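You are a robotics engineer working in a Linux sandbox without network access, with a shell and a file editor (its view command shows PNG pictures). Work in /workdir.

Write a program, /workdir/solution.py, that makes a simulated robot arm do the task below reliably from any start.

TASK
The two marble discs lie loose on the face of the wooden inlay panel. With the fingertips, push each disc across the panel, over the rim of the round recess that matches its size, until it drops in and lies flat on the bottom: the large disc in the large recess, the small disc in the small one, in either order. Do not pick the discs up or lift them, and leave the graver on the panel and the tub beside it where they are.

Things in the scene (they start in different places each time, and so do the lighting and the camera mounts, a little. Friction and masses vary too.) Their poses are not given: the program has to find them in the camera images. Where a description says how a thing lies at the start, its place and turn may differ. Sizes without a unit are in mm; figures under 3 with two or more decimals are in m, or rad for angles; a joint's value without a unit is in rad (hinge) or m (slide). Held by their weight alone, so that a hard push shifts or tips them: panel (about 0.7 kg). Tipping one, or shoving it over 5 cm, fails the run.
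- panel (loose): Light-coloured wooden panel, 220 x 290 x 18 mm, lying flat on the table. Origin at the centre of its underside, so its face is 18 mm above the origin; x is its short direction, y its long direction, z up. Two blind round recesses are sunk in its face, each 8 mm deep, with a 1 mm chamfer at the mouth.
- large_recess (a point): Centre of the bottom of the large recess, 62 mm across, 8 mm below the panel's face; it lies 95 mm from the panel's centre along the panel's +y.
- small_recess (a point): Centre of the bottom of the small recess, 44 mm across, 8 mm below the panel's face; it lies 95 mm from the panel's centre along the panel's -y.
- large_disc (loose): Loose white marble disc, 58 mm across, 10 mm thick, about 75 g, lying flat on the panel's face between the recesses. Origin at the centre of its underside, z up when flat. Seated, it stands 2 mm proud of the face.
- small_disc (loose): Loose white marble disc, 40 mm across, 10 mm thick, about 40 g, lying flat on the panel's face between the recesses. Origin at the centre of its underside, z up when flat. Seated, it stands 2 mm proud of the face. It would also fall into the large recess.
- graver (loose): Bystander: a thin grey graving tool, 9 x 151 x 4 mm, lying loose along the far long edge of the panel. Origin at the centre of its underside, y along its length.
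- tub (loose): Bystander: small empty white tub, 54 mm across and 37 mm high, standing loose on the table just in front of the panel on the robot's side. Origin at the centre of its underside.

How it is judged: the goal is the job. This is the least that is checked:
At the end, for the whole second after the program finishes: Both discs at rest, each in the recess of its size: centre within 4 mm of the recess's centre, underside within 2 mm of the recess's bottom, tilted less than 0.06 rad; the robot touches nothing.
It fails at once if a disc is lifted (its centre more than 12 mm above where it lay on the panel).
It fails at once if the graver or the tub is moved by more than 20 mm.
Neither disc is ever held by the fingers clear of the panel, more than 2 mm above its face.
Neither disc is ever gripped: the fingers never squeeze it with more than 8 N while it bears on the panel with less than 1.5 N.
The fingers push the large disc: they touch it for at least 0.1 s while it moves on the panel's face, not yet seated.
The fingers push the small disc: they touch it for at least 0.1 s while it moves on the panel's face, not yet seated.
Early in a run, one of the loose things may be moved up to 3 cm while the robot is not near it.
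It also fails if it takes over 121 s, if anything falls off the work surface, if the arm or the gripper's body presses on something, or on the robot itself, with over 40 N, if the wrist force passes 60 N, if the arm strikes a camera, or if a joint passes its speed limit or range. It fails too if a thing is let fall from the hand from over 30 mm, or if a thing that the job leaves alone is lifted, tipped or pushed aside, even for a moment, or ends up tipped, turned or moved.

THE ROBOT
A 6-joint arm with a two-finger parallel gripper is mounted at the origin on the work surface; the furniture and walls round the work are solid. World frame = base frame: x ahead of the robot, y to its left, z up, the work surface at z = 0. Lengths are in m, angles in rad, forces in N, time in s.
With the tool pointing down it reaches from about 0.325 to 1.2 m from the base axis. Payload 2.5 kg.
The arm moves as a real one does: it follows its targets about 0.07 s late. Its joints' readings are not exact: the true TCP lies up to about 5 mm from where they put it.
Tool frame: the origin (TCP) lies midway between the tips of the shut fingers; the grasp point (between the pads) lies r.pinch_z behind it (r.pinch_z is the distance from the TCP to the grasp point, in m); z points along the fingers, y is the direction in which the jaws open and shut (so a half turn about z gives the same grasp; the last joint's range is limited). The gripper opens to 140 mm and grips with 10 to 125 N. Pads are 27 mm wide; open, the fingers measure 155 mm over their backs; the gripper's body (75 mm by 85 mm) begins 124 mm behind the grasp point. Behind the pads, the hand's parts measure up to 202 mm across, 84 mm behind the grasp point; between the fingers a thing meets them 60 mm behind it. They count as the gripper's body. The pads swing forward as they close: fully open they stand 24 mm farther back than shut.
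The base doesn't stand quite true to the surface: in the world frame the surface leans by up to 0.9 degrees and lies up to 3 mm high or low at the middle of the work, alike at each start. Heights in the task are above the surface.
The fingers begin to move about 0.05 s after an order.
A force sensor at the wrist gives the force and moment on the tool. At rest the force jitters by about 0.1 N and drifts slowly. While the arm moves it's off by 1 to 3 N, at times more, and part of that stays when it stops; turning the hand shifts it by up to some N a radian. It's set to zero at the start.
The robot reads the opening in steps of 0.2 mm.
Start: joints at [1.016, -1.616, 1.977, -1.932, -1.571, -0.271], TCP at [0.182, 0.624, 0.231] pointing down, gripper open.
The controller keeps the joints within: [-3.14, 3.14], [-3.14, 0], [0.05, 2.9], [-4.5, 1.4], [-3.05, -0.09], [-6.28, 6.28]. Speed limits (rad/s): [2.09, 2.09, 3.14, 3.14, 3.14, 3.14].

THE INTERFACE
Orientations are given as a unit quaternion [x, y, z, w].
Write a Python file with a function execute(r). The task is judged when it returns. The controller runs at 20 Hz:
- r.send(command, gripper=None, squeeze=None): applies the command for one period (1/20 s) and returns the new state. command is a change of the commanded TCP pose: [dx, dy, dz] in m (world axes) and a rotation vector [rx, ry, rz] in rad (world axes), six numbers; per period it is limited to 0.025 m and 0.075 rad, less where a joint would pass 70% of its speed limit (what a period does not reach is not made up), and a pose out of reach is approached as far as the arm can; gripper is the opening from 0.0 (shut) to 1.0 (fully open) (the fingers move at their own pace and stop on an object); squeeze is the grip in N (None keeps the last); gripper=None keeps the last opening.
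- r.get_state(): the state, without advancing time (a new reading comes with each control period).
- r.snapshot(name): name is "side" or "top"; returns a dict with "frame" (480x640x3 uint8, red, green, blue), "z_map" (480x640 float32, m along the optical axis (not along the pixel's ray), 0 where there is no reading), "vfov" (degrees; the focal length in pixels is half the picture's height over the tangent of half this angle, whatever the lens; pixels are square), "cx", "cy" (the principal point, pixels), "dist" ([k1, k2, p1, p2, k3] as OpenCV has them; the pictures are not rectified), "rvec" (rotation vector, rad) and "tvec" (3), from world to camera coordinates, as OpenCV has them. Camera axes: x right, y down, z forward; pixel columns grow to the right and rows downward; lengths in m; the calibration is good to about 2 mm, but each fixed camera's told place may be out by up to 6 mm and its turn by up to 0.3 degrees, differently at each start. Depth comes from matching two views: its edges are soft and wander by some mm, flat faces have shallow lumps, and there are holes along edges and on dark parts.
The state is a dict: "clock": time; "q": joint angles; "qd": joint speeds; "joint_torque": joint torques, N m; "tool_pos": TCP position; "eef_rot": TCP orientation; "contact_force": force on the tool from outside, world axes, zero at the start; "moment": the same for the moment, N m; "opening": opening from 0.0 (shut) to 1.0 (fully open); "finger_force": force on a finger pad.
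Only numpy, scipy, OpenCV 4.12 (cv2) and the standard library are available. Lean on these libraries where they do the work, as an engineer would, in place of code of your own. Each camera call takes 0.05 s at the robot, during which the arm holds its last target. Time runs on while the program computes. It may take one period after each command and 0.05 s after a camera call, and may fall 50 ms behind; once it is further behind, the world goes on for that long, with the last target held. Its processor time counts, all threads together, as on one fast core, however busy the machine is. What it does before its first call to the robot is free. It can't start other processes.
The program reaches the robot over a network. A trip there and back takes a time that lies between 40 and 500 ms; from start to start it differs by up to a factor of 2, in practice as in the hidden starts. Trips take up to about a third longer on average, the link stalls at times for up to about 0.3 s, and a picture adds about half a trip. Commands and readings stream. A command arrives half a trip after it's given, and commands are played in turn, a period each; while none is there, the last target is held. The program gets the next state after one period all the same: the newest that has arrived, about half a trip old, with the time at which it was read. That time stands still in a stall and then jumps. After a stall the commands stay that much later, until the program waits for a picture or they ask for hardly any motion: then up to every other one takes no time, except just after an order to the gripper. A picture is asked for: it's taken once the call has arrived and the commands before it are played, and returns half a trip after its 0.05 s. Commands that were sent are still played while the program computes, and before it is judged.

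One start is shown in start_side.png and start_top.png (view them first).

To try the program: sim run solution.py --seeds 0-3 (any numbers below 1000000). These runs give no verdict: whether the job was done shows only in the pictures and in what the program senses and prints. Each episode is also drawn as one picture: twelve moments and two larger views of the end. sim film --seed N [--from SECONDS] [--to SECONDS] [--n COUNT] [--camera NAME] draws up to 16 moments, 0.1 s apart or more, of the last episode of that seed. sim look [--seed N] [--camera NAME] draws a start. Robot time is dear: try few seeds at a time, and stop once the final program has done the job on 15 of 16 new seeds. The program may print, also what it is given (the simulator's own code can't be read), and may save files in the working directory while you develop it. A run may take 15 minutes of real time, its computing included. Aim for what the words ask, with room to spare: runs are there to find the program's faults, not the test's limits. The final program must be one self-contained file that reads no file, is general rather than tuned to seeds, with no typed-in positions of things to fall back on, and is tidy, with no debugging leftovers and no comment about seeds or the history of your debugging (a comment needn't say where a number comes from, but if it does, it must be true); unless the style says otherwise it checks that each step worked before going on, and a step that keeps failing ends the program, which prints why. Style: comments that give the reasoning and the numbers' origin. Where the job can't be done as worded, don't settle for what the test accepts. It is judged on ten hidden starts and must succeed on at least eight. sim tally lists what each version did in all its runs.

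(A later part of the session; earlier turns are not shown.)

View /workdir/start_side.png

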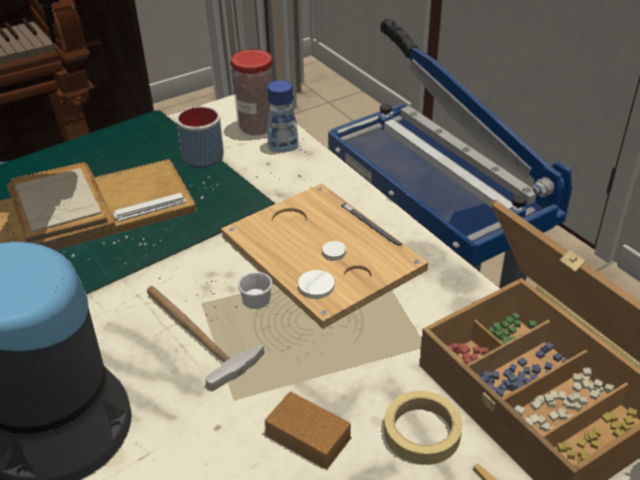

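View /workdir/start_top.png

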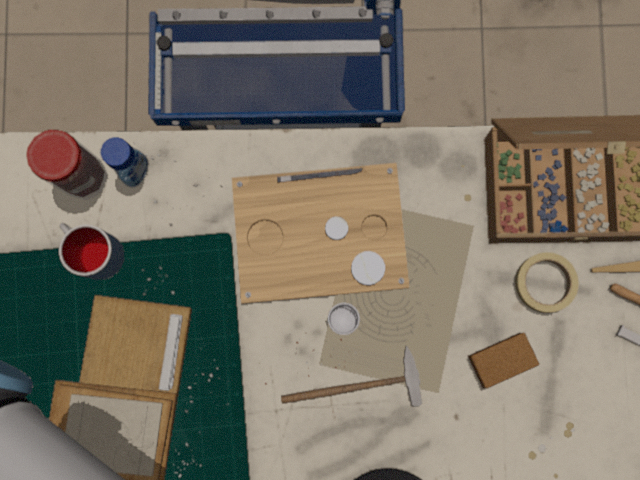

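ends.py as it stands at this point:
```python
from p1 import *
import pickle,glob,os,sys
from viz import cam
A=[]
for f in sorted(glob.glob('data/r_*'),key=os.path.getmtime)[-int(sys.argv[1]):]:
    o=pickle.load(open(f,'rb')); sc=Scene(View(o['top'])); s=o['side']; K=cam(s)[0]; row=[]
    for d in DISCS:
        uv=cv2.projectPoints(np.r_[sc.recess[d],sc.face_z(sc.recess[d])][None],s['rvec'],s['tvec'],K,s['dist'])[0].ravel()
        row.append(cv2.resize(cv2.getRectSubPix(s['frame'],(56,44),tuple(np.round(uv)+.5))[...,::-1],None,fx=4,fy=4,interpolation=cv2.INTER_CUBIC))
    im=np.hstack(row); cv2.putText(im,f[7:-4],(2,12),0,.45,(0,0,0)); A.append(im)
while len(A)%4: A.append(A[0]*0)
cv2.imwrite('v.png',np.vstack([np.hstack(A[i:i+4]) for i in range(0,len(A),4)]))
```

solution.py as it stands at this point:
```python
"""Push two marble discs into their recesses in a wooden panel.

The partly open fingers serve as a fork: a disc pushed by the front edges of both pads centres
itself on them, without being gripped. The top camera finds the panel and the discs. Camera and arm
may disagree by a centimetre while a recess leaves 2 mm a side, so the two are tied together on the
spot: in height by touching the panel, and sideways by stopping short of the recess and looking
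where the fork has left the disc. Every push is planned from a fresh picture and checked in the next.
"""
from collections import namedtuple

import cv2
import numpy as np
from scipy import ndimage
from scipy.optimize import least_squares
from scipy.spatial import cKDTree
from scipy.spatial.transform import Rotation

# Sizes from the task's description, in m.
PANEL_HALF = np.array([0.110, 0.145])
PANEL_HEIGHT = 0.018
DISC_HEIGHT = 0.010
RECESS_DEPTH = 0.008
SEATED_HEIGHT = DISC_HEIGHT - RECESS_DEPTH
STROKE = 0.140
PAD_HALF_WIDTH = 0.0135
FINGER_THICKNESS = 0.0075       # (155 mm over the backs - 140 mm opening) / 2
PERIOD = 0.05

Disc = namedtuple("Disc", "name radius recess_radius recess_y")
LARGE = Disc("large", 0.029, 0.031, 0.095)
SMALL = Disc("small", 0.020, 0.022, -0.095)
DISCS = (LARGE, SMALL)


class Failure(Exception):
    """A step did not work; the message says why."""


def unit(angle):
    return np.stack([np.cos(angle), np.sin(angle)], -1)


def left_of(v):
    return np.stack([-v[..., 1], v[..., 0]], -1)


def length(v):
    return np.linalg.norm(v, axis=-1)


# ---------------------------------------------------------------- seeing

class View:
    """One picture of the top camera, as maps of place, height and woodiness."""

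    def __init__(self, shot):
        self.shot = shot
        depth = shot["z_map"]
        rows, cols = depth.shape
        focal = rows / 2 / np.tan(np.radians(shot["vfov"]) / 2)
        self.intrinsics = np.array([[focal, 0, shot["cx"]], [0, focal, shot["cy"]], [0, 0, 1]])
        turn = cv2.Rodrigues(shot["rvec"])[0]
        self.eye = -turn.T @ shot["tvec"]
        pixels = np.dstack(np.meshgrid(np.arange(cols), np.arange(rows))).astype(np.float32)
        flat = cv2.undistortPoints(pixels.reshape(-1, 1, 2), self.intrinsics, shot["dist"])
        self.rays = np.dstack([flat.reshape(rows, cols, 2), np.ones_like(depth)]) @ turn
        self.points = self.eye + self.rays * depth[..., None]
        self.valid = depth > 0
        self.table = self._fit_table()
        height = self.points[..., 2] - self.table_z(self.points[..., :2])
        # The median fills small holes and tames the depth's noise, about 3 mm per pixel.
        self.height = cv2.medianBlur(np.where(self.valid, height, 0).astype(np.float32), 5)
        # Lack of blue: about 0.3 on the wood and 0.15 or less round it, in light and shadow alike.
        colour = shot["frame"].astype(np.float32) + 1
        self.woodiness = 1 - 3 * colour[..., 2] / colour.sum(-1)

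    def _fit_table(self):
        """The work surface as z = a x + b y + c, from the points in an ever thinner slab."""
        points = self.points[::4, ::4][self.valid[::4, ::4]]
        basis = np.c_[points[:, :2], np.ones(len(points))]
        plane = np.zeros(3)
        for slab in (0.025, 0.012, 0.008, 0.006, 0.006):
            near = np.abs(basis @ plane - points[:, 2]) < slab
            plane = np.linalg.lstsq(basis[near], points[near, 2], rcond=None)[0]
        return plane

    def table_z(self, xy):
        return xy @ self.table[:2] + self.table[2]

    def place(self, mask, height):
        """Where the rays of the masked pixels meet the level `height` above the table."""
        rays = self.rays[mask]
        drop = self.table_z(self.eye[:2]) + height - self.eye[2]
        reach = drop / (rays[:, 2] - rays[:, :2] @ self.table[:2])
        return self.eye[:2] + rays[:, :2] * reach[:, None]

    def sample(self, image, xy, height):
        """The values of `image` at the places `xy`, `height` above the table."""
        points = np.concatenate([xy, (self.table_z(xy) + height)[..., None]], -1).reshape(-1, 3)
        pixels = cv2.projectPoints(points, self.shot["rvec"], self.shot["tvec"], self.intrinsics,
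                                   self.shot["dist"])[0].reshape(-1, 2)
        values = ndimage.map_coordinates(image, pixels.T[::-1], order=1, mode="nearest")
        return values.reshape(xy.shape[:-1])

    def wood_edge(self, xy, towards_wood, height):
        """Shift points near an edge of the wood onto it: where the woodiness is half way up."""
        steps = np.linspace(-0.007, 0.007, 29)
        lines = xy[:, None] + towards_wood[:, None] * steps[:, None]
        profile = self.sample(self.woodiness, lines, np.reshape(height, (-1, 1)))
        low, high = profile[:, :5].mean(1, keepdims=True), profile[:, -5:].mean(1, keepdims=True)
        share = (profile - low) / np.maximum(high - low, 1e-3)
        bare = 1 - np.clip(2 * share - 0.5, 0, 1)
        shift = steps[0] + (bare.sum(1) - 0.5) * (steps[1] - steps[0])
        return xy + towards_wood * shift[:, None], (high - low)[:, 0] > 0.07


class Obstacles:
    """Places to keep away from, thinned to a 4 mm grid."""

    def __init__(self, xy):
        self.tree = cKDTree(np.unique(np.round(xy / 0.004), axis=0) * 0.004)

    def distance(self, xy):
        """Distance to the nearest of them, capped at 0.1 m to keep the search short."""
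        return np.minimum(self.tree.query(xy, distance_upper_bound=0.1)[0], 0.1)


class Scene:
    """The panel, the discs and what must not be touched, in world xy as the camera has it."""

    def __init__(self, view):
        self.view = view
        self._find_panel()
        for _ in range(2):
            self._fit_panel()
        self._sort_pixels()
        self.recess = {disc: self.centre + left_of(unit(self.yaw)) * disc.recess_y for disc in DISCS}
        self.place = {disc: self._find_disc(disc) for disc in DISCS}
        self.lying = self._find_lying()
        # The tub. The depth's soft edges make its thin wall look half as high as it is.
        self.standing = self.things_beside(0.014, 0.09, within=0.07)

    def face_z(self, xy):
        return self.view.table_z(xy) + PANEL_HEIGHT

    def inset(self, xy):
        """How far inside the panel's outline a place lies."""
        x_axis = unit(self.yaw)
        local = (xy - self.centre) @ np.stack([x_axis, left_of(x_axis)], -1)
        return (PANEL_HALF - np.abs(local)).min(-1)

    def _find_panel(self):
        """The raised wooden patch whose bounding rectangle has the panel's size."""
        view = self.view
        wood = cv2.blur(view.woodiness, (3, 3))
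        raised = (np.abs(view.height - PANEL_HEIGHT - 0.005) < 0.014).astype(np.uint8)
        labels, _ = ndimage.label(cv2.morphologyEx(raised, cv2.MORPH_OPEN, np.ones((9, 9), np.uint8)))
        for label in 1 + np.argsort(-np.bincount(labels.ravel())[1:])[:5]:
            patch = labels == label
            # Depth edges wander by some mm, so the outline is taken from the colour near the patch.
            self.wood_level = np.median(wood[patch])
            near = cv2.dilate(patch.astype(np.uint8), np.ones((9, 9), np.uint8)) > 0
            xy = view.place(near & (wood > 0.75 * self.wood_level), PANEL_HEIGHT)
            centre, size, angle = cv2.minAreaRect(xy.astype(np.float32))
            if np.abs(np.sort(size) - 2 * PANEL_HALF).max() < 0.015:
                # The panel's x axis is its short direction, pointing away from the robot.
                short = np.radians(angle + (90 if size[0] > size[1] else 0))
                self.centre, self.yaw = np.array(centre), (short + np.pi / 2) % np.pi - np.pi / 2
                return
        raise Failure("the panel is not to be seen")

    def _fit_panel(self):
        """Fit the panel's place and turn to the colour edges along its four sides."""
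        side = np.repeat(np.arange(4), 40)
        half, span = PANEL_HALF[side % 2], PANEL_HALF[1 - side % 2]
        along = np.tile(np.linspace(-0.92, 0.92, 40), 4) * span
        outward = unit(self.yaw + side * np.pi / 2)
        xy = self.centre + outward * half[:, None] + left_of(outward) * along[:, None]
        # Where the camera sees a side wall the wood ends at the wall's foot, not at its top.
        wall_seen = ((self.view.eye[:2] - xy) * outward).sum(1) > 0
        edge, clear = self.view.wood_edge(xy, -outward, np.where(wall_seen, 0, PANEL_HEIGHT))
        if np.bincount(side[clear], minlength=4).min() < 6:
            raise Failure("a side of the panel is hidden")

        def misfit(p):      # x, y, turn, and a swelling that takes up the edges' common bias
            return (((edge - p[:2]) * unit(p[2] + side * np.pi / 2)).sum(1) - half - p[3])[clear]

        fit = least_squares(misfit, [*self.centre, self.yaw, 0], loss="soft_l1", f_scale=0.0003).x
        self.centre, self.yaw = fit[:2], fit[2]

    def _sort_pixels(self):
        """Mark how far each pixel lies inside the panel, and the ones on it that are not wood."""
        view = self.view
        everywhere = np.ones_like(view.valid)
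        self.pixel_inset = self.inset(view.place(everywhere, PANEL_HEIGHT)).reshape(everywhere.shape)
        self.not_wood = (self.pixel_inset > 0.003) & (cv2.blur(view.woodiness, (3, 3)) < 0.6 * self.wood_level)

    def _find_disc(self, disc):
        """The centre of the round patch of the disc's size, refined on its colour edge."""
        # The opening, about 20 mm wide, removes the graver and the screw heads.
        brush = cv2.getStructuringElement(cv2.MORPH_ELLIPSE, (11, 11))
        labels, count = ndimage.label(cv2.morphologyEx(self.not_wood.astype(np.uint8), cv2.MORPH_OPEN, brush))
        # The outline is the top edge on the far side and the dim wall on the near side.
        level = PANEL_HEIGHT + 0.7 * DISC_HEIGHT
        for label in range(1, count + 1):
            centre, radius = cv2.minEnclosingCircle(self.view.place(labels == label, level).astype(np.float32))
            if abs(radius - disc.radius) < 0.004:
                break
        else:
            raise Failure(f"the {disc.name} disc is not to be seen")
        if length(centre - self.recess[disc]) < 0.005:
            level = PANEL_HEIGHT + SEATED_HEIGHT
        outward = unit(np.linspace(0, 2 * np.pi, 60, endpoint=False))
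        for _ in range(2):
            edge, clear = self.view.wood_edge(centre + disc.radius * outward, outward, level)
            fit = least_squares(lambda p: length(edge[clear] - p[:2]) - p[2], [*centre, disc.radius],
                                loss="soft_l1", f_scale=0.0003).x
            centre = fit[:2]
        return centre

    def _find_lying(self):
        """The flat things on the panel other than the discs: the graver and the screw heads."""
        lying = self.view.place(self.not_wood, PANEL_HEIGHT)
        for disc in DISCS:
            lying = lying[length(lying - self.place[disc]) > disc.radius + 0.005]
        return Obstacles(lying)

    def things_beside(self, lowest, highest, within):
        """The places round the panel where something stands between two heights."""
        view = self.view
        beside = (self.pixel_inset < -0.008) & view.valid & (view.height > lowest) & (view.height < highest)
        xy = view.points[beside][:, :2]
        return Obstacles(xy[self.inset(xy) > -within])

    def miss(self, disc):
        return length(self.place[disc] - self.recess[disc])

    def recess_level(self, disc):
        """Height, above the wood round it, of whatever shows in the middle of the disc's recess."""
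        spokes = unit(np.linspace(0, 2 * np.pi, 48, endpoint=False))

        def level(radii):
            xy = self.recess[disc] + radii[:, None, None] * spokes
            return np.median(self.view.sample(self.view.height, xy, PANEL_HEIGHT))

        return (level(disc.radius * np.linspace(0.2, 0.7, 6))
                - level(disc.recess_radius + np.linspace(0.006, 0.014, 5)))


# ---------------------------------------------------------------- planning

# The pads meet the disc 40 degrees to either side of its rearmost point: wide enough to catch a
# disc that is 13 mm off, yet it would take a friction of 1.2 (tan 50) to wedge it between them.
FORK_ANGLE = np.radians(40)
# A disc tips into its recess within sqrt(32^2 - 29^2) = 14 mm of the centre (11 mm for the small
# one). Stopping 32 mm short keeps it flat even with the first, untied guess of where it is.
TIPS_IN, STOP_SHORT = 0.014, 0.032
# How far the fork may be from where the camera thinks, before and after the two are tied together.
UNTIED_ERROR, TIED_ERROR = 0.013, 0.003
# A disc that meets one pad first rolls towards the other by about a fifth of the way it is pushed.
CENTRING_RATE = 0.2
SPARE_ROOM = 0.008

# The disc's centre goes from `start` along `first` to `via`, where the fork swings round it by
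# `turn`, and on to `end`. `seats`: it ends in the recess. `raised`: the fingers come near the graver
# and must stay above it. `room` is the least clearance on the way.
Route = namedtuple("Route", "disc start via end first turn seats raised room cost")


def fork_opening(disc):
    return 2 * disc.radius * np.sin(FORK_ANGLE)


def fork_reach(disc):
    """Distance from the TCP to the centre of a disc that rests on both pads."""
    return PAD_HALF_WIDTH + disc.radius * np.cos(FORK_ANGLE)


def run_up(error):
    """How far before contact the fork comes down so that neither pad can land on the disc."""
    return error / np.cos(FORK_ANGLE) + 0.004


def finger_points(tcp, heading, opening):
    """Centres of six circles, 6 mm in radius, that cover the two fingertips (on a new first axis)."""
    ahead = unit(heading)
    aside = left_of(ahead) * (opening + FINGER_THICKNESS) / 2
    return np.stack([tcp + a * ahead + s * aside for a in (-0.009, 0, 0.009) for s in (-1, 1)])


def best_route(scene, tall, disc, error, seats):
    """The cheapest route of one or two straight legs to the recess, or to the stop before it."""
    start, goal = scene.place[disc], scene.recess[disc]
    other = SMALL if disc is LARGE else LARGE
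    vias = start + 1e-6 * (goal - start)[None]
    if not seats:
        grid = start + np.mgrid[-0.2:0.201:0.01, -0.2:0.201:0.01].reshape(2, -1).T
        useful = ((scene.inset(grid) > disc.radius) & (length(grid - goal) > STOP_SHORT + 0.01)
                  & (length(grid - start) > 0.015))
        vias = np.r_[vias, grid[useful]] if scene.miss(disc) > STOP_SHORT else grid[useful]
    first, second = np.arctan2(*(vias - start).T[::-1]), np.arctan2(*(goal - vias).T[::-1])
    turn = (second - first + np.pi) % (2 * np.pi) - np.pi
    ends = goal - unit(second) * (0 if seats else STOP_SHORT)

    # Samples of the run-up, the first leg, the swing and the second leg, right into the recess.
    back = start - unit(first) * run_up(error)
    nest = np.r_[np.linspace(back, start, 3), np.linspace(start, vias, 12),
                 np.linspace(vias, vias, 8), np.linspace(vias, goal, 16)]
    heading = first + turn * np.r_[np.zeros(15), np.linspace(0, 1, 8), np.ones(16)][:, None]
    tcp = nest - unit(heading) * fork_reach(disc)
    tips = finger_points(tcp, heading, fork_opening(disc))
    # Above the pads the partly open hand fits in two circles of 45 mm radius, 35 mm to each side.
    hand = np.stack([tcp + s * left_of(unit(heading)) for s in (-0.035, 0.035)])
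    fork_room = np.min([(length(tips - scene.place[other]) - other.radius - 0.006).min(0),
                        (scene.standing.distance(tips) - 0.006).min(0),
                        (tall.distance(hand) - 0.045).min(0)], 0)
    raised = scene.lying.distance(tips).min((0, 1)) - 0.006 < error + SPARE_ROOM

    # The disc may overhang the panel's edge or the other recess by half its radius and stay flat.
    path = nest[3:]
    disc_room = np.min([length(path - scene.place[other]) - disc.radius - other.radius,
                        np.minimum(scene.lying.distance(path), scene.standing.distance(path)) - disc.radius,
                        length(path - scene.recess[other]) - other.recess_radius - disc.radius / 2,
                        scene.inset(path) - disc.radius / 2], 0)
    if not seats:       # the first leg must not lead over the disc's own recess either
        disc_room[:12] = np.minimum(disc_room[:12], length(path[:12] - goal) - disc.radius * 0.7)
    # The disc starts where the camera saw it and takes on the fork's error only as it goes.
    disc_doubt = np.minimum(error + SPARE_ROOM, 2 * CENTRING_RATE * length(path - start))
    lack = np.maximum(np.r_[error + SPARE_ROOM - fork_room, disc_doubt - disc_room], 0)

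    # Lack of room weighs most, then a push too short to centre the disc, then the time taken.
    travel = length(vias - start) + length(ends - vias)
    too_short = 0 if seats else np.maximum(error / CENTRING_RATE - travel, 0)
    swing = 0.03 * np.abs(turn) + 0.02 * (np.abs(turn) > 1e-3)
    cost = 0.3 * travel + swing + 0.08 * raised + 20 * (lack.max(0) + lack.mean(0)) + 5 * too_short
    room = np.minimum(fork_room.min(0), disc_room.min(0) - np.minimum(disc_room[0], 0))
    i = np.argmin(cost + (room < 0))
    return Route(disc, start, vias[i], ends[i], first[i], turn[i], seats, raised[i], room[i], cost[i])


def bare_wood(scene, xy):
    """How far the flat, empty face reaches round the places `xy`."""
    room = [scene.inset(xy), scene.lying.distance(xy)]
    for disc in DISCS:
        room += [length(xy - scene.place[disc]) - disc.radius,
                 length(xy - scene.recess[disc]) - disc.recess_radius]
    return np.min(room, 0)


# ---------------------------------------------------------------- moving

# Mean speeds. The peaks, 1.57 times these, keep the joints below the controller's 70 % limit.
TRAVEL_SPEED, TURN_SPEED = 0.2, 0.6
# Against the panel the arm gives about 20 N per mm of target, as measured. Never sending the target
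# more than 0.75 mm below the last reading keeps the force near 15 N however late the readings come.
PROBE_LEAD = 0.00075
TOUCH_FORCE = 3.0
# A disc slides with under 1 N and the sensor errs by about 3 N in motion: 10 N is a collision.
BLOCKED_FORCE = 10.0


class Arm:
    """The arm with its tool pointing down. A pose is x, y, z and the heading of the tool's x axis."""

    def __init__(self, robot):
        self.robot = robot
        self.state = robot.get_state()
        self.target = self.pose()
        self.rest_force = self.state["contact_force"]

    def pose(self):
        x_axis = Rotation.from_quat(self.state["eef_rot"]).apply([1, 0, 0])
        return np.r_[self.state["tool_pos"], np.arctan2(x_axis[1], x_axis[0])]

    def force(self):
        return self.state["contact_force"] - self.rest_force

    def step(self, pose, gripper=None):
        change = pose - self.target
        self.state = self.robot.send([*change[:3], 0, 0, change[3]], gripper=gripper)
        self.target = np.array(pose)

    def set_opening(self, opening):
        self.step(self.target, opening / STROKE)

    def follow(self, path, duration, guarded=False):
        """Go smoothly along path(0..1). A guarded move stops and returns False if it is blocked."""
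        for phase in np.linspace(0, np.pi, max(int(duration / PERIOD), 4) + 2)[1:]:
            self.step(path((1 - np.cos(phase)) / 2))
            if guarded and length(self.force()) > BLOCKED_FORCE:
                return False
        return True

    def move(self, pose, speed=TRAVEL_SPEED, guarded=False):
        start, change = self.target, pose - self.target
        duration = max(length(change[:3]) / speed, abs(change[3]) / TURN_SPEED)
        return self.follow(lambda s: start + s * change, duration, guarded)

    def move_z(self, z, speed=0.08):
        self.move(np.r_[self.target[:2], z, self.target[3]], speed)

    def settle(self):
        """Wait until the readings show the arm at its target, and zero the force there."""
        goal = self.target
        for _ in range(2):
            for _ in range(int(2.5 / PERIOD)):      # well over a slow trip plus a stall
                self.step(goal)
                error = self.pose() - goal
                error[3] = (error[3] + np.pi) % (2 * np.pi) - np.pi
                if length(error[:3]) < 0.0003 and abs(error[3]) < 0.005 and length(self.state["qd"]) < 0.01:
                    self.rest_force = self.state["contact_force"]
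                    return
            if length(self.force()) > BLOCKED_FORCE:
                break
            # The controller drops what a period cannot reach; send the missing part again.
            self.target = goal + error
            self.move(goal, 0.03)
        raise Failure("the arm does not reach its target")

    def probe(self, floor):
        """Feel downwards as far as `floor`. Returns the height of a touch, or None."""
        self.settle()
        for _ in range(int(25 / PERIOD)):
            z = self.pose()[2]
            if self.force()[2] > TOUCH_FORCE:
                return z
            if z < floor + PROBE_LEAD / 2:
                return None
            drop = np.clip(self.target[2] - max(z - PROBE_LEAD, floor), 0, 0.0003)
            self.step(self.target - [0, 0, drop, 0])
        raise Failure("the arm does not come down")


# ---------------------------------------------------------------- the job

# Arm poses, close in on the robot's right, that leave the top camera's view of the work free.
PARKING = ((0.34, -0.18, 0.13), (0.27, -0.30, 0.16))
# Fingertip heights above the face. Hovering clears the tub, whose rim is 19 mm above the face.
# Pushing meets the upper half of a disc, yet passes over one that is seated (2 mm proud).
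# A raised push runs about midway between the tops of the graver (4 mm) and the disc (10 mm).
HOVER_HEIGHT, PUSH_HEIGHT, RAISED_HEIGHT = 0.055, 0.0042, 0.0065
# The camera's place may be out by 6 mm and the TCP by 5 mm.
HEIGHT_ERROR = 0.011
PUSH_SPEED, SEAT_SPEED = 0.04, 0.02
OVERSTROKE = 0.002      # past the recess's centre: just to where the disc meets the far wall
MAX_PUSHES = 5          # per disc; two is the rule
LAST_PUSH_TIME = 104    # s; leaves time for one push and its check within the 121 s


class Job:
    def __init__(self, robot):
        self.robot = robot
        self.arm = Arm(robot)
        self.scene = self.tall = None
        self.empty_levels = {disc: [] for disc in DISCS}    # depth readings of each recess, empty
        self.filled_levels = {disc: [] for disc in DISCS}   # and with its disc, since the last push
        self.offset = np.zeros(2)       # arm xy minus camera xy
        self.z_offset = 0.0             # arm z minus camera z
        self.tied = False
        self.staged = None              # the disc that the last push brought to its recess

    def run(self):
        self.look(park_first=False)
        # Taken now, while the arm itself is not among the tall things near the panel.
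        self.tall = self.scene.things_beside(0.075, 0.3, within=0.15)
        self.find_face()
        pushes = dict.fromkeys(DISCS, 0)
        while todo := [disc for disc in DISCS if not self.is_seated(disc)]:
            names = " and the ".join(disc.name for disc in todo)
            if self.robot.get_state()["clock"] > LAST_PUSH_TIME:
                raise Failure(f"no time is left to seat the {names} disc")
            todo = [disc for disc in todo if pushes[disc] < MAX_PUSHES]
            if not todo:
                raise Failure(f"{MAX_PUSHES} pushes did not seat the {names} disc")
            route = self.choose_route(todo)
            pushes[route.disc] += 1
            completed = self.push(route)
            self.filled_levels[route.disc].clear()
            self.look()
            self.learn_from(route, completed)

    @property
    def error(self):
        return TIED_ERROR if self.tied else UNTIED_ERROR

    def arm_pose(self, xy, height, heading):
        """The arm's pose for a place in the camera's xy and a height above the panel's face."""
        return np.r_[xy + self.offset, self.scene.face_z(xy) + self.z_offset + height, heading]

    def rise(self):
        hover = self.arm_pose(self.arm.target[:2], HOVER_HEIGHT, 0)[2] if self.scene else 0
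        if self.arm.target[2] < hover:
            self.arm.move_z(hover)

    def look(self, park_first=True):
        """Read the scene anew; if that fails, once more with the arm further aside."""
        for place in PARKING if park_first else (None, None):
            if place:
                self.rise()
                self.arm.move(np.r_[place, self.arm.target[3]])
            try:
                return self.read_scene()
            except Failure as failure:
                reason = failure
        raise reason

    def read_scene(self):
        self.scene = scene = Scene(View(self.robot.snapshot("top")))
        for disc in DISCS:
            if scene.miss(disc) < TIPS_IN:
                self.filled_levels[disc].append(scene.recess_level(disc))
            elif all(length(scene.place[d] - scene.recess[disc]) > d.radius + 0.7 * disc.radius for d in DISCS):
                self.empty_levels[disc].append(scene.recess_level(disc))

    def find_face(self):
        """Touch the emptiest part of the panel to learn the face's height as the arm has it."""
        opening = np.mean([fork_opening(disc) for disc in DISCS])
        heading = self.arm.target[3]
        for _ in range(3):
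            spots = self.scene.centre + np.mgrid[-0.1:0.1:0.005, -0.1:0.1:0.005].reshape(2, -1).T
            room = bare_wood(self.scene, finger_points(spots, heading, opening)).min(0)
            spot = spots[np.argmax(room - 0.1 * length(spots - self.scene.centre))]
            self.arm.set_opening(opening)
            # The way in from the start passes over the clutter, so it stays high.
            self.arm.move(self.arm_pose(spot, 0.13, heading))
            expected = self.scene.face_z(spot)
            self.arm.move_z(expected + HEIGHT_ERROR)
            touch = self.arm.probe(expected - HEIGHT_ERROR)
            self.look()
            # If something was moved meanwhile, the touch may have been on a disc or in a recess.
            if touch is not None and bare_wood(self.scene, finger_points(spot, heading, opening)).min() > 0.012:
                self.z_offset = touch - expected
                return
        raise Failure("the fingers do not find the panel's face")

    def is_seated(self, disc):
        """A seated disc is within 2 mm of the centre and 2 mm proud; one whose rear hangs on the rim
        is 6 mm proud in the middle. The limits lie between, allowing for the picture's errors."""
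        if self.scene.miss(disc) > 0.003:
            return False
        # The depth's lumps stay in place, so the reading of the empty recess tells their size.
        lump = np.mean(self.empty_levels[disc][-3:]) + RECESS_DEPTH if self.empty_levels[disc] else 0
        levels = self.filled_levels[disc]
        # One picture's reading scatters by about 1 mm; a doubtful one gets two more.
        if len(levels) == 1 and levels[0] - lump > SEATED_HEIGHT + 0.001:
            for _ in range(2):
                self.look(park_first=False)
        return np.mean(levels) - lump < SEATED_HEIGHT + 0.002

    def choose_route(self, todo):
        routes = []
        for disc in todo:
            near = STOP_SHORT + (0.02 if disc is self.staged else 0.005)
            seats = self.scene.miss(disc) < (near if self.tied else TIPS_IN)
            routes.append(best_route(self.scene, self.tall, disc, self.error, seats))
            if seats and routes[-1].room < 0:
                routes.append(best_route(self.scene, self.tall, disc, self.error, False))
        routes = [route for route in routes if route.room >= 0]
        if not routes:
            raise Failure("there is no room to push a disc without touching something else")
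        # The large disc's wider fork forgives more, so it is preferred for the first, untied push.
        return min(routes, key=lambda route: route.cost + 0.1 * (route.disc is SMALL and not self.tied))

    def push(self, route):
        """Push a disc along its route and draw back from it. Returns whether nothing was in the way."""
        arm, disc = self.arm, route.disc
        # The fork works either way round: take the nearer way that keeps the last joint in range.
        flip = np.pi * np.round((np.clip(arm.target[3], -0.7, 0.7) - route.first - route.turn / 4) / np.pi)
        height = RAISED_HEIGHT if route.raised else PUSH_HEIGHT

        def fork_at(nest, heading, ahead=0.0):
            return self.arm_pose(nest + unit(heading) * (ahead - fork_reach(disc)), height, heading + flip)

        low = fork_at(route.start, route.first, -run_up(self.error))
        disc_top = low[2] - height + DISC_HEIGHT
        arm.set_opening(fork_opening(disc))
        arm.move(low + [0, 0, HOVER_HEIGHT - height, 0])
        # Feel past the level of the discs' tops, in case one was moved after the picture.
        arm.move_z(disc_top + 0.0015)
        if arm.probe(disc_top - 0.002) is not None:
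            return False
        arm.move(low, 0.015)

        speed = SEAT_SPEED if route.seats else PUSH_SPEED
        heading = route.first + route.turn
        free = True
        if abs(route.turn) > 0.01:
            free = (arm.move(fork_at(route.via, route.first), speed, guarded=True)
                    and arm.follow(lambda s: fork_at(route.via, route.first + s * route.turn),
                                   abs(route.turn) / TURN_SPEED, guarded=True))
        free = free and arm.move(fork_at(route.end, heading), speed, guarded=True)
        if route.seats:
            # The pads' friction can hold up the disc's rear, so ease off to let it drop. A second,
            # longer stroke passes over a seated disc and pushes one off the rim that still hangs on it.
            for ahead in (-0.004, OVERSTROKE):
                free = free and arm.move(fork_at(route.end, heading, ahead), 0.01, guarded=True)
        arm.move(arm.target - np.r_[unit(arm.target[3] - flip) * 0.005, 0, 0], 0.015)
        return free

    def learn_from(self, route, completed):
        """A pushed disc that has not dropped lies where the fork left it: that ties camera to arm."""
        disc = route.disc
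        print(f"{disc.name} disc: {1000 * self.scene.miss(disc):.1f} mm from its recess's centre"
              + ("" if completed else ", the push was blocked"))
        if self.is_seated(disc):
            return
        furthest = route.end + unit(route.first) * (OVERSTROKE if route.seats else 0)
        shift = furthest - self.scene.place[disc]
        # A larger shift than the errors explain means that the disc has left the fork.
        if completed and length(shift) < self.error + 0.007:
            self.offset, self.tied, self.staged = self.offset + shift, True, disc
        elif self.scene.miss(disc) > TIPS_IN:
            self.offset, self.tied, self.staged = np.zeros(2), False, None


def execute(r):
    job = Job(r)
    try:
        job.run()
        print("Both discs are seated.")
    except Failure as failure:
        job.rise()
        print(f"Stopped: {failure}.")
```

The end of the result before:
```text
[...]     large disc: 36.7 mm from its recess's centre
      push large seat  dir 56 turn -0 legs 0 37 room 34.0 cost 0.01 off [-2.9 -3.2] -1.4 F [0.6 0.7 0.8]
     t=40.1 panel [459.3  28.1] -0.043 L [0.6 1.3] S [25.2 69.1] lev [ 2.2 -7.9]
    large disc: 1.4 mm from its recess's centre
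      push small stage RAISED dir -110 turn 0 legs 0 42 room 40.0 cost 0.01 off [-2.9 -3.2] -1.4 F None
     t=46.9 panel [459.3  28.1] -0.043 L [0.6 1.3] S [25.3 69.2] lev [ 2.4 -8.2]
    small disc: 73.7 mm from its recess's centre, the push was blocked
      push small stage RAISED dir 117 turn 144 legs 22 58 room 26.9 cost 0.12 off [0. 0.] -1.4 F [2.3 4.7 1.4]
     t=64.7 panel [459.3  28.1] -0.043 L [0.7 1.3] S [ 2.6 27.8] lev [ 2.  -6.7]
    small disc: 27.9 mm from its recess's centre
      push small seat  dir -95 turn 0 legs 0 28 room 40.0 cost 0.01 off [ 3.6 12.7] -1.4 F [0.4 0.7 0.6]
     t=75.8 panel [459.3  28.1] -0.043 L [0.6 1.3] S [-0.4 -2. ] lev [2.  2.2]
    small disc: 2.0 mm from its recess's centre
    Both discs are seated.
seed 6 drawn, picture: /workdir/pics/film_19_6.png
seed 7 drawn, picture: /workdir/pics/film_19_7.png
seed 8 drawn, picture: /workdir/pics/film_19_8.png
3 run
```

```bash
cd /workdir; sed -i 's/self.scene.miss(disc) > 0.003:/self.scene.miss(disc) > 0.0033:/' p2.py
cat p1.py p2.py > solution.py; cat solution.py dbg.py > dev.py
cat dev.py - > fault.py <<'E'
_p2=Job.push; DONE=set()
def push2(self,rt):
    if rt.seats and rt.disc not in DONE:
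        DONE.add(rt.disc); self.offset=self.offset-unit(rt.first)*0.0125
    return _p2(self,rt)
Job.push=push2
E
sim run fault.py --seeds 9-10; python3 ends.py 5
```

View /workdir/v.png

```text
seed 9: ran (69.41 s, 0.28 s of it while the program computed)
  peaks (forces smoothed over 0.04 s; joint_speed as a share of its limit): {'wrist_N': 18.19, 'joint_speed': 0.41}
  printed:
     t=0.5 panel [510.6  82.1] 0.111 L [-26.1 -78.9] S [23.9 91.9] lev [-10.1  -9.6]
     t=18.1 panel [510.7  82.1] 0.112 L [-26. -79.] S [23.8 92. ] lev [-9.2 -8.9]
      push large stage  dir 72 turn 0 legs 0 51 room 24.1 cost 0.08 off [0. 0.] -2.7 F [0.9 0.7 0.8]
     t=28.6 panel [510.7  82.1] 0.111 L [ -4.5 -30.9] S [23.8 92. ] lev [-8.6 -7.9]
    large disc: 31.2 mm from its recess's centre
      push small stage  dir -105 turn -0 legs 0 63 room 13.1 cost 0.02 off [-5.6  0.5] -2.7 F [0.9 1.1 0.5]
     t=39.6 panel [510.7  82.1] 0.111 L [ -4.4 -30.9] S [ 7.4 31.5] lev [-7.5 -8.5]
    small disc: 32.4 mm from its recess's centre
      push large seat  dir 82 turn 0 legs 0 31 room 35.5 cost 0.01 off [ -6.7 -12.4] -2.7 F [0.5 0.7 0.4]
     t=51.6 panel [510.7  82.1] 0.112 L [0.5 0.3] S [ 7.4 31.6] lev [-0.1 -9.6]
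    large disc: 0.6 mm from its recess's centre
      push small seat  dir -103 turn 0 legs 0 32 room 40.0 cost 0.01 off [-3.8 -0.3] -2.7 F [0.6 0.6 0.8]
     t=63.2 panel [510.7  82.1] 0.112 L [0.5 0.3] S [-0.8 -1.4] lev [0.3 1. ]
    small disc: 1.6 mm from its recess's centre
    Both discs are seated.
seed 10: ran (86.95 s, 0.64 s of it while the program computed)
  peaks (forces smoothed over 0.04 s; joint_speed as a share of its limit): {'wrist_N': 18.17, 'joint_speed': 0.54}
  printed:
     t=0.6 panel [542.6   5.2] -0.142 L [ 24.5 -94.9] S [-50.3  55.9] lev [-8.1 -6.7]
     t=19.5 panel [542.7   5.2] -0.141 L [ 24.6 -95. ] S [-50.4  55.8] lev [-7.5 -6.6]
      push large stage RAISED dir 105 turn 0 legs 0 66 room 26.9 cost 0.10 off [0. 0.] -0.0 F [0.9 0.7 0.9]
     t=31.8 panel [542.7   5.2] -0.141 L [  6.4 -31.4] S [-50.4  55.8] lev [-6.2 -7. ]
    large disc: 32.0 mm from its recess's centre
      push large seat  dir 101 turn -0 legs 0 32 room 35.5 cost 0.01 off [  4.1 -11.8] -0.0 F [0.5 0.8 0.7]
     t=45.2 panel [542.7   5.2] -0.141 L [-0.9  0.6] S [-50.4  55.8] lev [ 2.3 -7. ]
    large disc: 1.1 mm from its recess's centre
      push small stage  dir -48 turn -0 legs 0 43 room 14.0 cost 0.01 off [  4.1 -11.8] -0.0 F None
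     t=55.2 panel [542.7   5.3] -0.141 L [-0.9  0.5] S [-50.1  55.6] lev [ 1.9 -8.1]
    small disc: 74.9 mm from its recess's centre, the push was blocked
      push small stage  dir -90 turn 73 legs 40 21 room 27.6 cost 0.10 off [0. 0.] -0.0 F [1.  1.4 0.7]
     t=68.3 panel [542.7   5.2] -0.141 L [-0.9  0.6] S [-33.   10.6] lev [ 1.6 -7.3]
    small disc: 34.6 mm from its recess's centre
      push small seat  dir -18 turn -0 legs 0 35 room 40.0 cost 0.01 off [-9.6  2.8] -0.0 F [0.8 0.5 0.5]
     t=80.3 panel [542.7   5.2] -0.141 L [-0.9  0.5] S [ 1.2 -0.5] lev [2.7 2.3]
    small disc: 1.3 mm from its recess's centre
    Both discs are seated.
seed 9 drawn, picture: /workdir/pics/film_21_9.png
seed 10 drawn, picture: /workdir/pics/film_21_10.png
2 run
```

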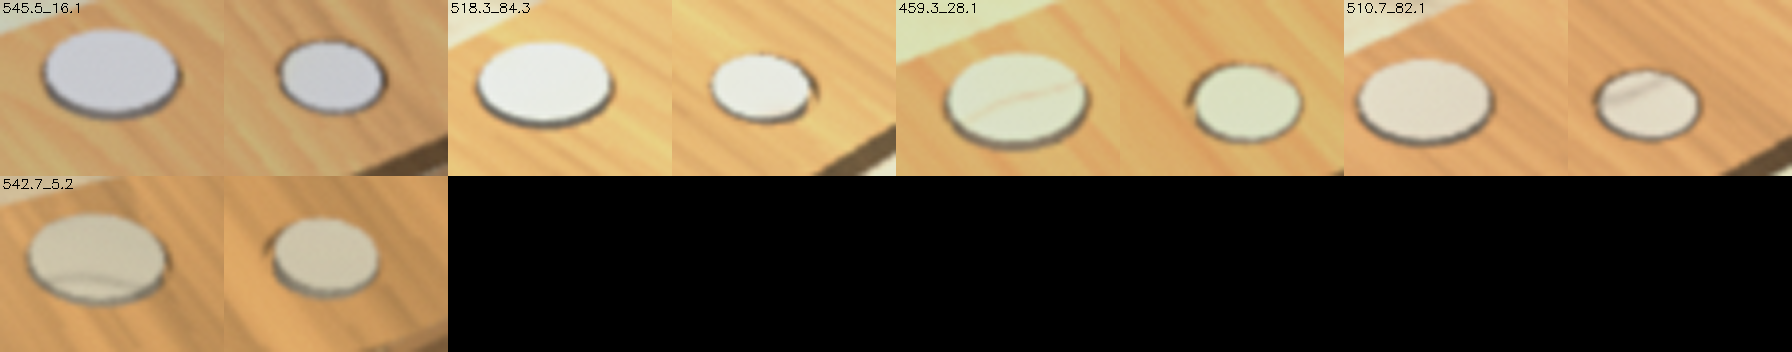

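```bash
cd /workdir; python3 - <<'E'
def rep(s,a,b):
    assert s.count(a)==1,a
    return s.replace(a,b)
s=open('p1.py').read()
s=rep(s,"# The opening, about 20 mm wide, removes the graver and the screw heads.","# Eroding by about 10 mm removes the graver and the screw heads, and parts discs that touch.")
s=rep(s,"cv2.morphologyEx(self.not_wood.astype(np.uint8), cv2.MORPH_OPEN, brush)","cv2.erode(self.not_wood.astype(np.uint8), brush)")
s=rep(s,"            centre, radius = cv2.minEnclosingCircle(self.view.place(labels == label, level)","            patch = cv2.dilate((labels == label).astype(np.uint8), brush) > 0\n            centre, radius = cv2.minEnclosingCircle(self.view.place(patch, level)")
s=rep(s,'''            # Depth edges wander by some mm, so the outline is taken from the colour near the patch.
            self.wood_level = np.median(wood[patch])
''','''            self.wood_level = np.median(wood[patch])
            if self.wood_level < 0.1:
                continue
            # Depth edges wander by some mm, so the outline is taken from the colour near the patch.
''')
open('p1.py','w').write(s)
s=open('p2.py').read()
s=rep(s,"LAST_PUSH_TIME = 104","LAST_PUSH_TIME = 102")
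open('p2.py','w').write(s)
E
cat p1.py p2.py > solution.py; cat solution.py dbg.py > dev.py
python3 - <<'E'
from solution import *
import pickle,glob
print(Obstacles(np.zeros((0,2))).distance(np.zeros((2,3,2))).shape)
n=0
for f in glob.glob('data/r_*'):
    o=pickle.load(open(f,'rb')); S=[Scene(View(s)) for s in o['log']+[o['top']]]; n+=len(S)
    a,b=S[0],S[-2]
    print(f,'miss',[round(b.miss(d)*1e3,1) for d in DISCS],'panel %.1f graver %.1f'%(1e3*length(a.centre-b.centre),1e3*length(a.lying.tree.data.mean(0)-b.lying.tree.data.mean(0))))
print(n)
E
awk 'length>110' solution.py; sed -n '/- planning/,$p' solution.py
```

```text
(2, 3)
data/r_510.7_82.1.pkl miss [np.float64(0.6), np.float64(1.6)] panel 0.1 graver 0.3
data/r_531.7_81.0.pkl miss [np.float64(1.6), np.float64(1.1)] panel 0.4 graver 2.9
data/r_484.2_70.8.pkl miss [np.float64(2.0), np.float64(1.5)] panel 0.3 graver 2.8
data/r_464.6_8.6.pkl miss [np.float64(1.7), np.float64(1.5)] panel 0.5 graver 1.8
data/r_459.3_28.1.pkl miss [np.float64(1.4), np.float64(2.0)] panel 0.3 graver 1.8
data/r_484.5_70.7.pkl miss [np.float64(2.0), np.float64(1.8)] panel 0.6 graver 4.5
data/r_545.5_16.1.pkl miss [np.float64(1.7), np.float64(2.0)] panel 0.2 graver 0.1
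data/r_522.9_79.5.pkl miss [np.float64(2.0), np.float64(1.0)] panel 0.3 graver 4.1
data/r_542.7_5.2.pkl miss [np.float64(1.1), np.float64(1.3)] panel 0.2 graver 1.0
data/r_518.3_84.3.pkl miss [np.float64(1.8), np.float64(2.5)] panel 0.3 graver 1.0
data/r_497.3_69.5.pkl miss [np.float64(2.1), np.float64(1.5)] panel 0.5 graver 2.3
data/r_523.0_49.6.pkl miss [np.float64(0.8), np.float64(2.0)] panel 0.3 graver 2.1
91
        self.not_wood = (self.pixel_inset > 0.003) & (cv2.blur(view.woodiness, (3, 3)) < 0.6 * self.wood_level)
            elif all(length(scene.place[d] - scene.recess[disc]) > d.radius + 0.7 * disc.radius for d in DISCS):
            if touch is not None and bare_wood(self.scene, finger_points(spot, heading, opening)).min() > 0.012:
# ---------------------------------------------------------------- planning

# The pads meet the disc 40 degrees to either side of its rearmost point: wide enough to catch a
# disc that is 13 mm off, yet it would take a friction of 1.2 (tan 50) to wedge it between them.
FORK_ANGLE = np.radians(40)
# A disc tips into its recess within sqrt(32^2 - 29^2) = 14 mm of the centre (11 mm for the small
# one). Stopping 32 mm short keeps it flat even with the first, untied guess of where it is.
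TIPS_IN, STOP_SHORT = 0.014, 0.032
# How far the fork may be from where the camera thinks, before and after the two are tied together.
UNTIED_ERROR, TIED_ERROR = 0.013, 0.003
# A disc that meets one pad first rolls towards the other by about a fifth of the way it is pushed.
CENTRING_RATE = 0.2
SPARE_ROOM = 0.008

# The disc's centre goes from `start` along `first` to `via`, where the fork swings round it by
# `turn`, and on to `end`. `seats`: it ends in the recess. `raised`: the fingers come near the graver
# and must stay above it. `room` is the least clearance on the way.
Route = namedtuple("Route", "disc start via end first turn seats raised room cost")


def fork_opening(disc):
    return 2 * disc.radius * np.sin(FORK_ANGLE)


def fork_reach(disc):
    """Distance from the TCP to the centre of a disc that rests on both pads."""
    return PAD_HALF_WIDTH + disc.radius * np.cos(FORK_ANGLE)


def run_up(error):
    """How far before contact the fork comes down so that neither pad can land on the disc."""
    return error / np.cos(FORK_ANGLE) + 0.004


def finger_points(tcp, heading, opening):
    """Centres of six circles, 6 mm in radius, that cover the two fingertips (on a new first axis)."""
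    ahead = unit(heading)
    aside = left_of(ahead) * (opening + FINGER_THICKNESS) / 2
    return np.stack([tcp + a * ahead + s * aside for a in (-0.009, 0, 0.009) for s in (-1, 1)])


def best_route(scene, tall, disc, error, seats):
    """The cheapest route of one or two straight legs to the recess, or to the stop before it."""
    start, goal = scene.place[disc], scene.recess[disc]
    other = SMALL if disc is LARGE else LARGE
    vias = start + 1e-6 * (goal - start)[None]
    if not seats:
        grid = start + np.mgrid[-0.2:0.201:0.01, -0.2:0.201:0.01].reshape(2, -1).T
        useful = ((scene.inset(grid) > disc.radius) & (length(grid - goal) > STOP_SHORT + 0.01)
                  & (length(grid - start) > 0.015))
        vias = np.r_[vias, grid[useful]] if scene.miss(disc) > STOP_SHORT else grid[useful]
    first, second = np.arctan2(*(vias - start).T[::-1]), np.arctan2(*(goal - vias).T[::-1])
    turn = (second - first + np.pi) % (2 * np.pi) - np.pi
    ends = goal - unit(second) * (0 if seats else STOP_SHORT)

    # Samples of the run-up, the first leg, the swing and the second leg, right into the recess.
    back = start - unit(first) * run_up(error)
    nest = np.r_[np.linspace(back, start, 3), np.linspace(start, vias, 12),
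                 np.linspace(vias, vias, 8), np.linspace(vias, goal, 16)]
    heading = first + turn * np.r_[np.zeros(15), np.linspace(0, 1, 8), np.ones(16)][:, None]
    tcp = nest - unit(heading) * fork_reach(disc)
    tips = finger_points(tcp, heading, fork_opening(disc))
    # Above the pads the partly open hand fits in two circles of 45 mm radius, 35 mm to each side.
    hand = np.stack([tcp + s * left_of(unit(heading)) for s in (-0.035, 0.035)])
    fork_room = np.min([(length(tips - scene.place[other]) - other.radius - 0.006).min(0),
                        (scene.standing.distance(tips) - 0.006).min(0),
                        (tall.distance(hand) - 0.045).min(0)], 0)
    raised = scene.lying.distance(tips).min((0, 1)) - 0.006 < error + SPARE_ROOM

    # The disc may overhang the panel's edge or the other recess by half its radius and stay flat.
    path = nest[3:]
    disc_room = np.min([length(path - scene.place[other]) - disc.radius - other.radius,
                        np.minimum(scene.lying.distance(path), scene.standing.distance(path)) - disc.radius,
                        length(path - scene.recess[other]) - other.recess_radius - disc.radius / 2,
                        scene.inset(path) - disc.radius / 2], 0)
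    if not seats:       # the first leg must not lead over the disc's own recess either
        disc_room[:12] = np.minimum(disc_room[:12], length(path[:12] - goal) - disc.radius * 0.7)
    # The disc starts where the camera saw it and takes on the fork's error only as it goes.
    disc_doubt = np.minimum(error + SPARE_ROOM, 2 * CENTRING_RATE * length(path - start))
    lack = np.maximum(np.r_[error + SPARE_ROOM - fork_room, disc_doubt - disc_room], 0)

    # Lack of room weighs most, then a push too short to centre the disc, then the time taken.
    travel = length(vias - start) + length(ends - vias)
    too_short = 0 if seats else np.maximum(error / CENTRING_RATE - travel, 0)
    swing = 0.03 * np.abs(turn) + 0.02 * (np.abs(turn) > 1e-3)
    cost = 0.3 * travel + swing + 0.08 * raised + 20 * (lack.max(0) + lack.mean(0)) + 5 * too_short
    room = np.minimum(fork_room.min(0), disc_room.min(0) - np.minimum(disc_room[0], 0))
    i = np.argmin(cost + (room < 0))
    return Route(disc, start, vias[i], ends[i], first[i], turn[i], seats, raised[i], room[i], cost[i])


def bare_wood(scene, xy):
    """How far the flat, empty face reaches round the places `xy`."""
    room = [scene.inset(xy), scene.lying.distance(xy)]
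    for disc in DISCS:
        room += [length(xy - scene.place[disc]) - disc.radius,
                 length(xy - scene.recess[disc]) - disc.recess_radius]
    return np.min(room, 0)


# ---------------------------------------------------------------- moving

# Mean speeds. The peaks, 1.57 times these, keep the joints below the controller's 70 % limit.
TRAVEL_SPEED, TURN_SPEED = 0.2, 0.6
# Against the panel the arm gives about 20 N per mm of target, as measured. Never sending the target
# more than 0.75 mm below the last reading keeps the force near 15 N however late the readings come.
PROBE_LEAD = 0.00075
TOUCH_FORCE = 3.0
# A disc slides with under 1 N and the sensor errs by about 3 N in motion: 10 N is a collision.
BLOCKED_FORCE = 10.0


class Arm:
    """The arm with its tool pointing down. A pose is x, y, z and the heading of the tool's x axis."""

    def __init__(self, robot):
        self.robot = robot
        self.state = robot.get_state()
        self.target = self.pose()
        self.rest_force = self.state["contact_force"]

    def pose(self):
        x_axis = Rotation.from_quat(self.state["eef_rot"]).apply([1, 0, 0])
        return np.r_[self.state["tool_pos"], np.arctan2(x_axis[1], x_axis[0])]

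    def force(self):
        return self.state["contact_force"] - self.rest_force

    def step(self, pose, gripper=None):
        change = pose - self.target
        self.state = self.robot.send([*change[:3], 0, 0, change[3]], gripper=gripper)
        self.target = np.array(pose)

    def set_opening(self, opening):
        self.step(self.target, opening / STROKE)

    def follow(self, path, duration, guarded=False):
        """Go smoothly along path(0..1). A guarded move stops and returns False if it is blocked."""
        for phase in np.linspace(0, np.pi, max(int(duration / PERIOD), 4) + 2)[1:]:
            self.step(path((1 - np.cos(phase)) / 2))
            if guarded and length(self.force()) > BLOCKED_FORCE:
                return False
        return True

    def move(self, pose, speed=TRAVEL_SPEED, guarded=False):
        start, change = self.target, pose - self.target
        duration = max(length(change[:3]) / speed, abs(change[3]) / TURN_SPEED)
        return self.follow(lambda s: start + s * change, duration, guarded)

    def move_z(self, z, speed=0.08):
        self.move(np.r_[self.target[:2], z, self.target[3]], speed)

    def settle(self):
        """Wait until the readings show the arm at its target, and zero the force there."""
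        goal = self.target
        for _ in range(2):
            for _ in range(int(2.5 / PERIOD)):      # well over a slow trip plus a stall
                self.step(goal)
                error = self.pose() - goal
                error[3] = (error[3] + np.pi) % (2 * np.pi) - np.pi
                if length(error[:3]) < 0.0003 and abs(error[3]) < 0.005 and length(self.state["qd"]) < 0.01:
                    self.rest_force = self.state["contact_force"]
                    return
            if length(self.force()) > BLOCKED_FORCE:
                break
            # The controller drops what a period cannot reach; send the missing part again.
            self.target = goal + error
            self.move(goal, 0.03)
        raise Failure("the arm does not reach its target")

    def probe(self, floor):
        """Feel downwards as far as `floor`. Returns the height of a touch, or None."""
        self.settle()
        for _ in range(int(25 / PERIOD)):
            z = self.pose()[2]
            if self.force()[2] > TOUCH_FORCE:
                return z
            if z < floor + PROBE_LEAD / 2:
                return None
            drop = np.clip(self.target[2] - max(z - PROBE_LEAD, floor), 0, 0.0003)
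            self.step(self.target - [0, 0, drop, 0])
        raise Failure("the arm does not come down")


# ---------------------------------------------------------------- the job

# Arm poses, close in on the robot's right, that leave the top camera's view of the work free.
PARKING = ((0.34, -0.18, 0.13), (0.27, -0.30, 0.16))
# Fingertip heights above the face. Hovering clears the tub, whose rim is 19 mm above the face.
# Pushing meets the upper half of a disc, yet passes over one that is seated (2 mm proud).
# A raised push runs about midway between the tops of the graver (4 mm) and the disc (10 mm).
HOVER_HEIGHT, PUSH_HEIGHT, RAISED_HEIGHT = 0.055, 0.0042, 0.0065
# The camera's place may be out by 6 mm and the TCP by 5 mm.
HEIGHT_ERROR = 0.011
PUSH_SPEED, SEAT_SPEED = 0.04, 0.02
OVERSTROKE = 0.002      # past the recess's centre: just to where the disc meets the far wall
MAX_PUSHES = 5          # per disc; two is the rule
LAST_PUSH_TIME = 102    # s; leaves time for one push and its check within the 121 s


class Job:
    def __init__(self, robot):
        self.robot = robot
        self.arm = Arm(robot)
        self.scene = self.tall = None
        self.empty_levels = {disc: [] for disc in DISCS}    # depth readings of each recess, empty
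        self.filled_levels = {disc: [] for disc in DISCS}   # and with its disc, since the last push
        self.offset = np.zeros(2)       # arm xy minus camera xy
        self.z_offset = 0.0             # arm z minus camera z
        self.tied = False
        self.staged = None              # the disc that the last push brought to its recess

    def run(self):
        self.look(park_first=False)
        # Taken now, while the arm itself is not among the tall things near the panel.
        self.tall = self.scene.things_beside(0.075, 0.3, within=0.15)
        self.find_face()
        pushes = dict.fromkeys(DISCS, 0)
        while todo := [disc for disc in DISCS if not self.is_seated(disc)]:
            names = " and the ".join(disc.name for disc in todo)
            if self.robot.get_state()["clock"] > LAST_PUSH_TIME:
                raise Failure(f"no time is left to seat the {names} disc")
            todo = [disc for disc in todo if pushes[disc] < MAX_PUSHES]
            if not todo:
                raise Failure(f"{MAX_PUSHES} pushes did not seat the {names} disc")
            route = self.choose_route(todo)
            pushes[route.disc] += 1
            completed = self.push(route)
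            self.filled_levels[route.disc].clear()
            self.look()
            self.learn_from(route, completed)

    @property
    def error(self):
        return TIED_ERROR if self.tied else UNTIED_ERROR

    def arm_pose(self, xy, height, heading):
        """The arm's pose for a place in the camera's xy and a height above the panel's face."""
        return np.r_[xy + self.offset, self.scene.face_z(xy) + self.z_offset + height, heading]

    def rise(self):
        hover = self.arm_pose(self.arm.target[:2], HOVER_HEIGHT, 0)[2] if self.scene else 0
        if self.arm.target[2] < hover:
            self.arm.move_z(hover)

    def look(self, park_first=True):
        """Read the scene anew; if that fails, once more with the arm further aside."""
        for place in PARKING if park_first else (None, None):
            if place:
                self.rise()
                self.arm.move(np.r_[place, self.arm.target[3]])
            try:
                return self.read_scene()
            except Failure as failure:
                reason = failure
        raise reason

    def read_scene(self):
        self.scene = scene = Scene(View(self.robot.snapshot("top")))
        for disc in DISCS:
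            if scene.miss(disc) < TIPS_IN:
                self.filled_levels[disc].append(scene.recess_level(disc))
            elif all(length(scene.place[d] - scene.recess[disc]) > d.radius + 0.7 * disc.radius for d in DISCS):
                self.empty_levels[disc].append(scene.recess_level(disc))

    def find_face(self):
        """Touch the emptiest part of the panel to learn the face's height as the arm has it."""
        opening = np.mean([fork_opening(disc) for disc in DISCS])
        heading = self.arm.target[3]
        for _ in range(3):
            spots = self.scene.centre + np.mgrid[-0.1:0.1:0.005, -0.1:0.1:0.005].reshape(2, -1).T
            room = bare_wood(self.scene, finger_points(spots, heading, opening)).min(0)
            spot = spots[np.argmax(room - 0.1 * length(spots - self.scene.centre))]
            self.arm.set_opening(opening)
            # The way in from the start passes over the clutter, so it stays high.
            self.arm.move(self.arm_pose(spot, 0.13, heading))
            expected = self.scene.face_z(spot)
            self.arm.move_z(expected + HEIGHT_ERROR)
            touch = self.arm.probe(expected - HEIGHT_ERROR)
            self.look()
            # If something was moved meanwhile, the touch may have been on a disc or in a recess.
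            if touch is not None and bare_wood(self.scene, finger_points(spot, heading, opening)).min() > 0.012:
                self.z_offset = touch - expected
                return
        raise Failure("the fingers do not find the panel's face")

    def is_seated(self, disc):
        """A seated disc is within 2 mm of the centre and 2 mm proud; one whose rear hangs on the rim
        is 6 mm proud in the middle. The limits lie between, allowing for the picture's errors."""
        if self.scene.miss(disc) > 0.0033:
            return False
        # The depth's lumps stay in place, so the reading of the empty recess tells their size.
        lump = np.mean(self.empty_levels[disc][-3:]) + RECESS_DEPTH if self.empty_levels[disc] else 0
        levels = self.filled_levels[disc]
        # One picture's reading scatters by about 1 mm; a doubtful one gets two more.
        if len(levels) == 1 and levels[0] - lump > SEATED_HEIGHT + 0.001:
            for _ in range(2):
                self.look(park_first=False)
        return np.mean(levels) - lump < SEATED_HEIGHT + 0.002

    def choose_route(self, todo):
        routes = []
        for disc in todo:
            near = STOP_SHORT + (0.02 if disc is self.staged else 0.005)
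            seats = self.scene.miss(disc) < (near if self.tied else TIPS_IN)
            routes.append(best_route(self.scene, self.tall, disc, self.error, seats))
            if seats and routes[-1].room < 0:
                routes.append(best_route(self.scene, self.tall, disc, self.error, False))
        routes = [route for route in routes if route.room >= 0]
        if not routes:
            raise Failure("there is no room to push a disc without touching something else")
        # The large disc's wider fork forgives more, so it is preferred for the first, untied push.
        return min(routes, key=lambda route: route.cost + 0.1 * (route.disc is SMALL and not self.tied))

    def push(self, route):
        """Push a disc along its route and draw back from it. Returns whether nothing was in the way."""
        arm, disc = self.arm, route.disc
        # The fork works either way round: take the nearer way that keeps the last joint in range.
        flip = np.pi * np.round((np.clip(arm.target[3], -0.7, 0.7) - route.first - route.turn / 4) / np.pi)
        height = RAISED_HEIGHT if route.raised else PUSH_HEIGHT

        def fork_at(nest, heading, ahead=0.0):
            return self.arm_pose(nest + unit(heading) * (ahead - fork_reach(disc)), height, heading + flip)

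        low = fork_at(route.start, route.first, -run_up(self.error))
        disc_top = low[2] - height + DISC_HEIGHT
        arm.set_opening(fork_opening(disc))
        arm.move(low + [0, 0, HOVER_HEIGHT - height, 0])
        # Feel past the level of the discs' tops, in case one was moved after the picture.
        arm.move_z(disc_top + 0.0015)
        if arm.probe(disc_top - 0.002) is not None:
            return False
        arm.move(low, 0.015)

        speed = SEAT_SPEED if route.seats else PUSH_SPEED
        heading = route.first + route.turn
        free = True
        if abs(route.turn) > 0.01:
            free = (arm.move(fork_at(route.via, route.first), speed, guarded=True)
                    and arm.follow(lambda s: fork_at(route.via, route.first + s * route.turn),
                                   abs(route.turn) / TURN_SPEED, guarded=True))
        free = free and arm.move(fork_at(route.end, heading), speed, guarded=True)
        if route.seats:
            # The pads' friction can hold up the disc's rear, so ease off to let it drop. A second,
            # longer stroke passes over a seated disc and pushes one off the rim that still hangs on it.
            for ahead in (-0.004, OVERSTROKE):
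                free = free and arm.move(fork_at(route.end, heading, ahead), 0.01, guarded=True)
        arm.move(arm.target - np.r_[unit(arm.target[3] - flip) * 0.005, 0, 0], 0.015)
        return free

    def learn_from(self, route, completed):
        """A pushed disc that has not dropped lies where the fork left it: that ties camera to arm."""
        disc = route.disc
        print(f"{disc.name} disc: {1000 * self.scene.miss(disc):.1f} mm from its recess's centre"
              + ("" if completed else ", the push was blocked"))
        if self.is_seated(disc):
            return
        furthest = route.end + unit(route.first) * (OVERSTROKE if route.seats else 0)
        shift = furthest - self.scene.place[disc]
        # A larger shift than the errors explain means that the disc has left the fork.
        if completed and length(shift) < self.error + 0.007:
            self.offset, self.tied, self.staged = self.offset + shift, True, disc
        elif self.scene.miss(disc) > TIPS_IN:
            self.offset, self.tied, self.staged = np.zeros(2), False, None


def execute(r):
    job = Job(r)
    try:
        job.run()
        print("Both discs are seated.")
    except Failure as failure:
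        job.rise()
        print(f"Stopped: {failure}.")
```

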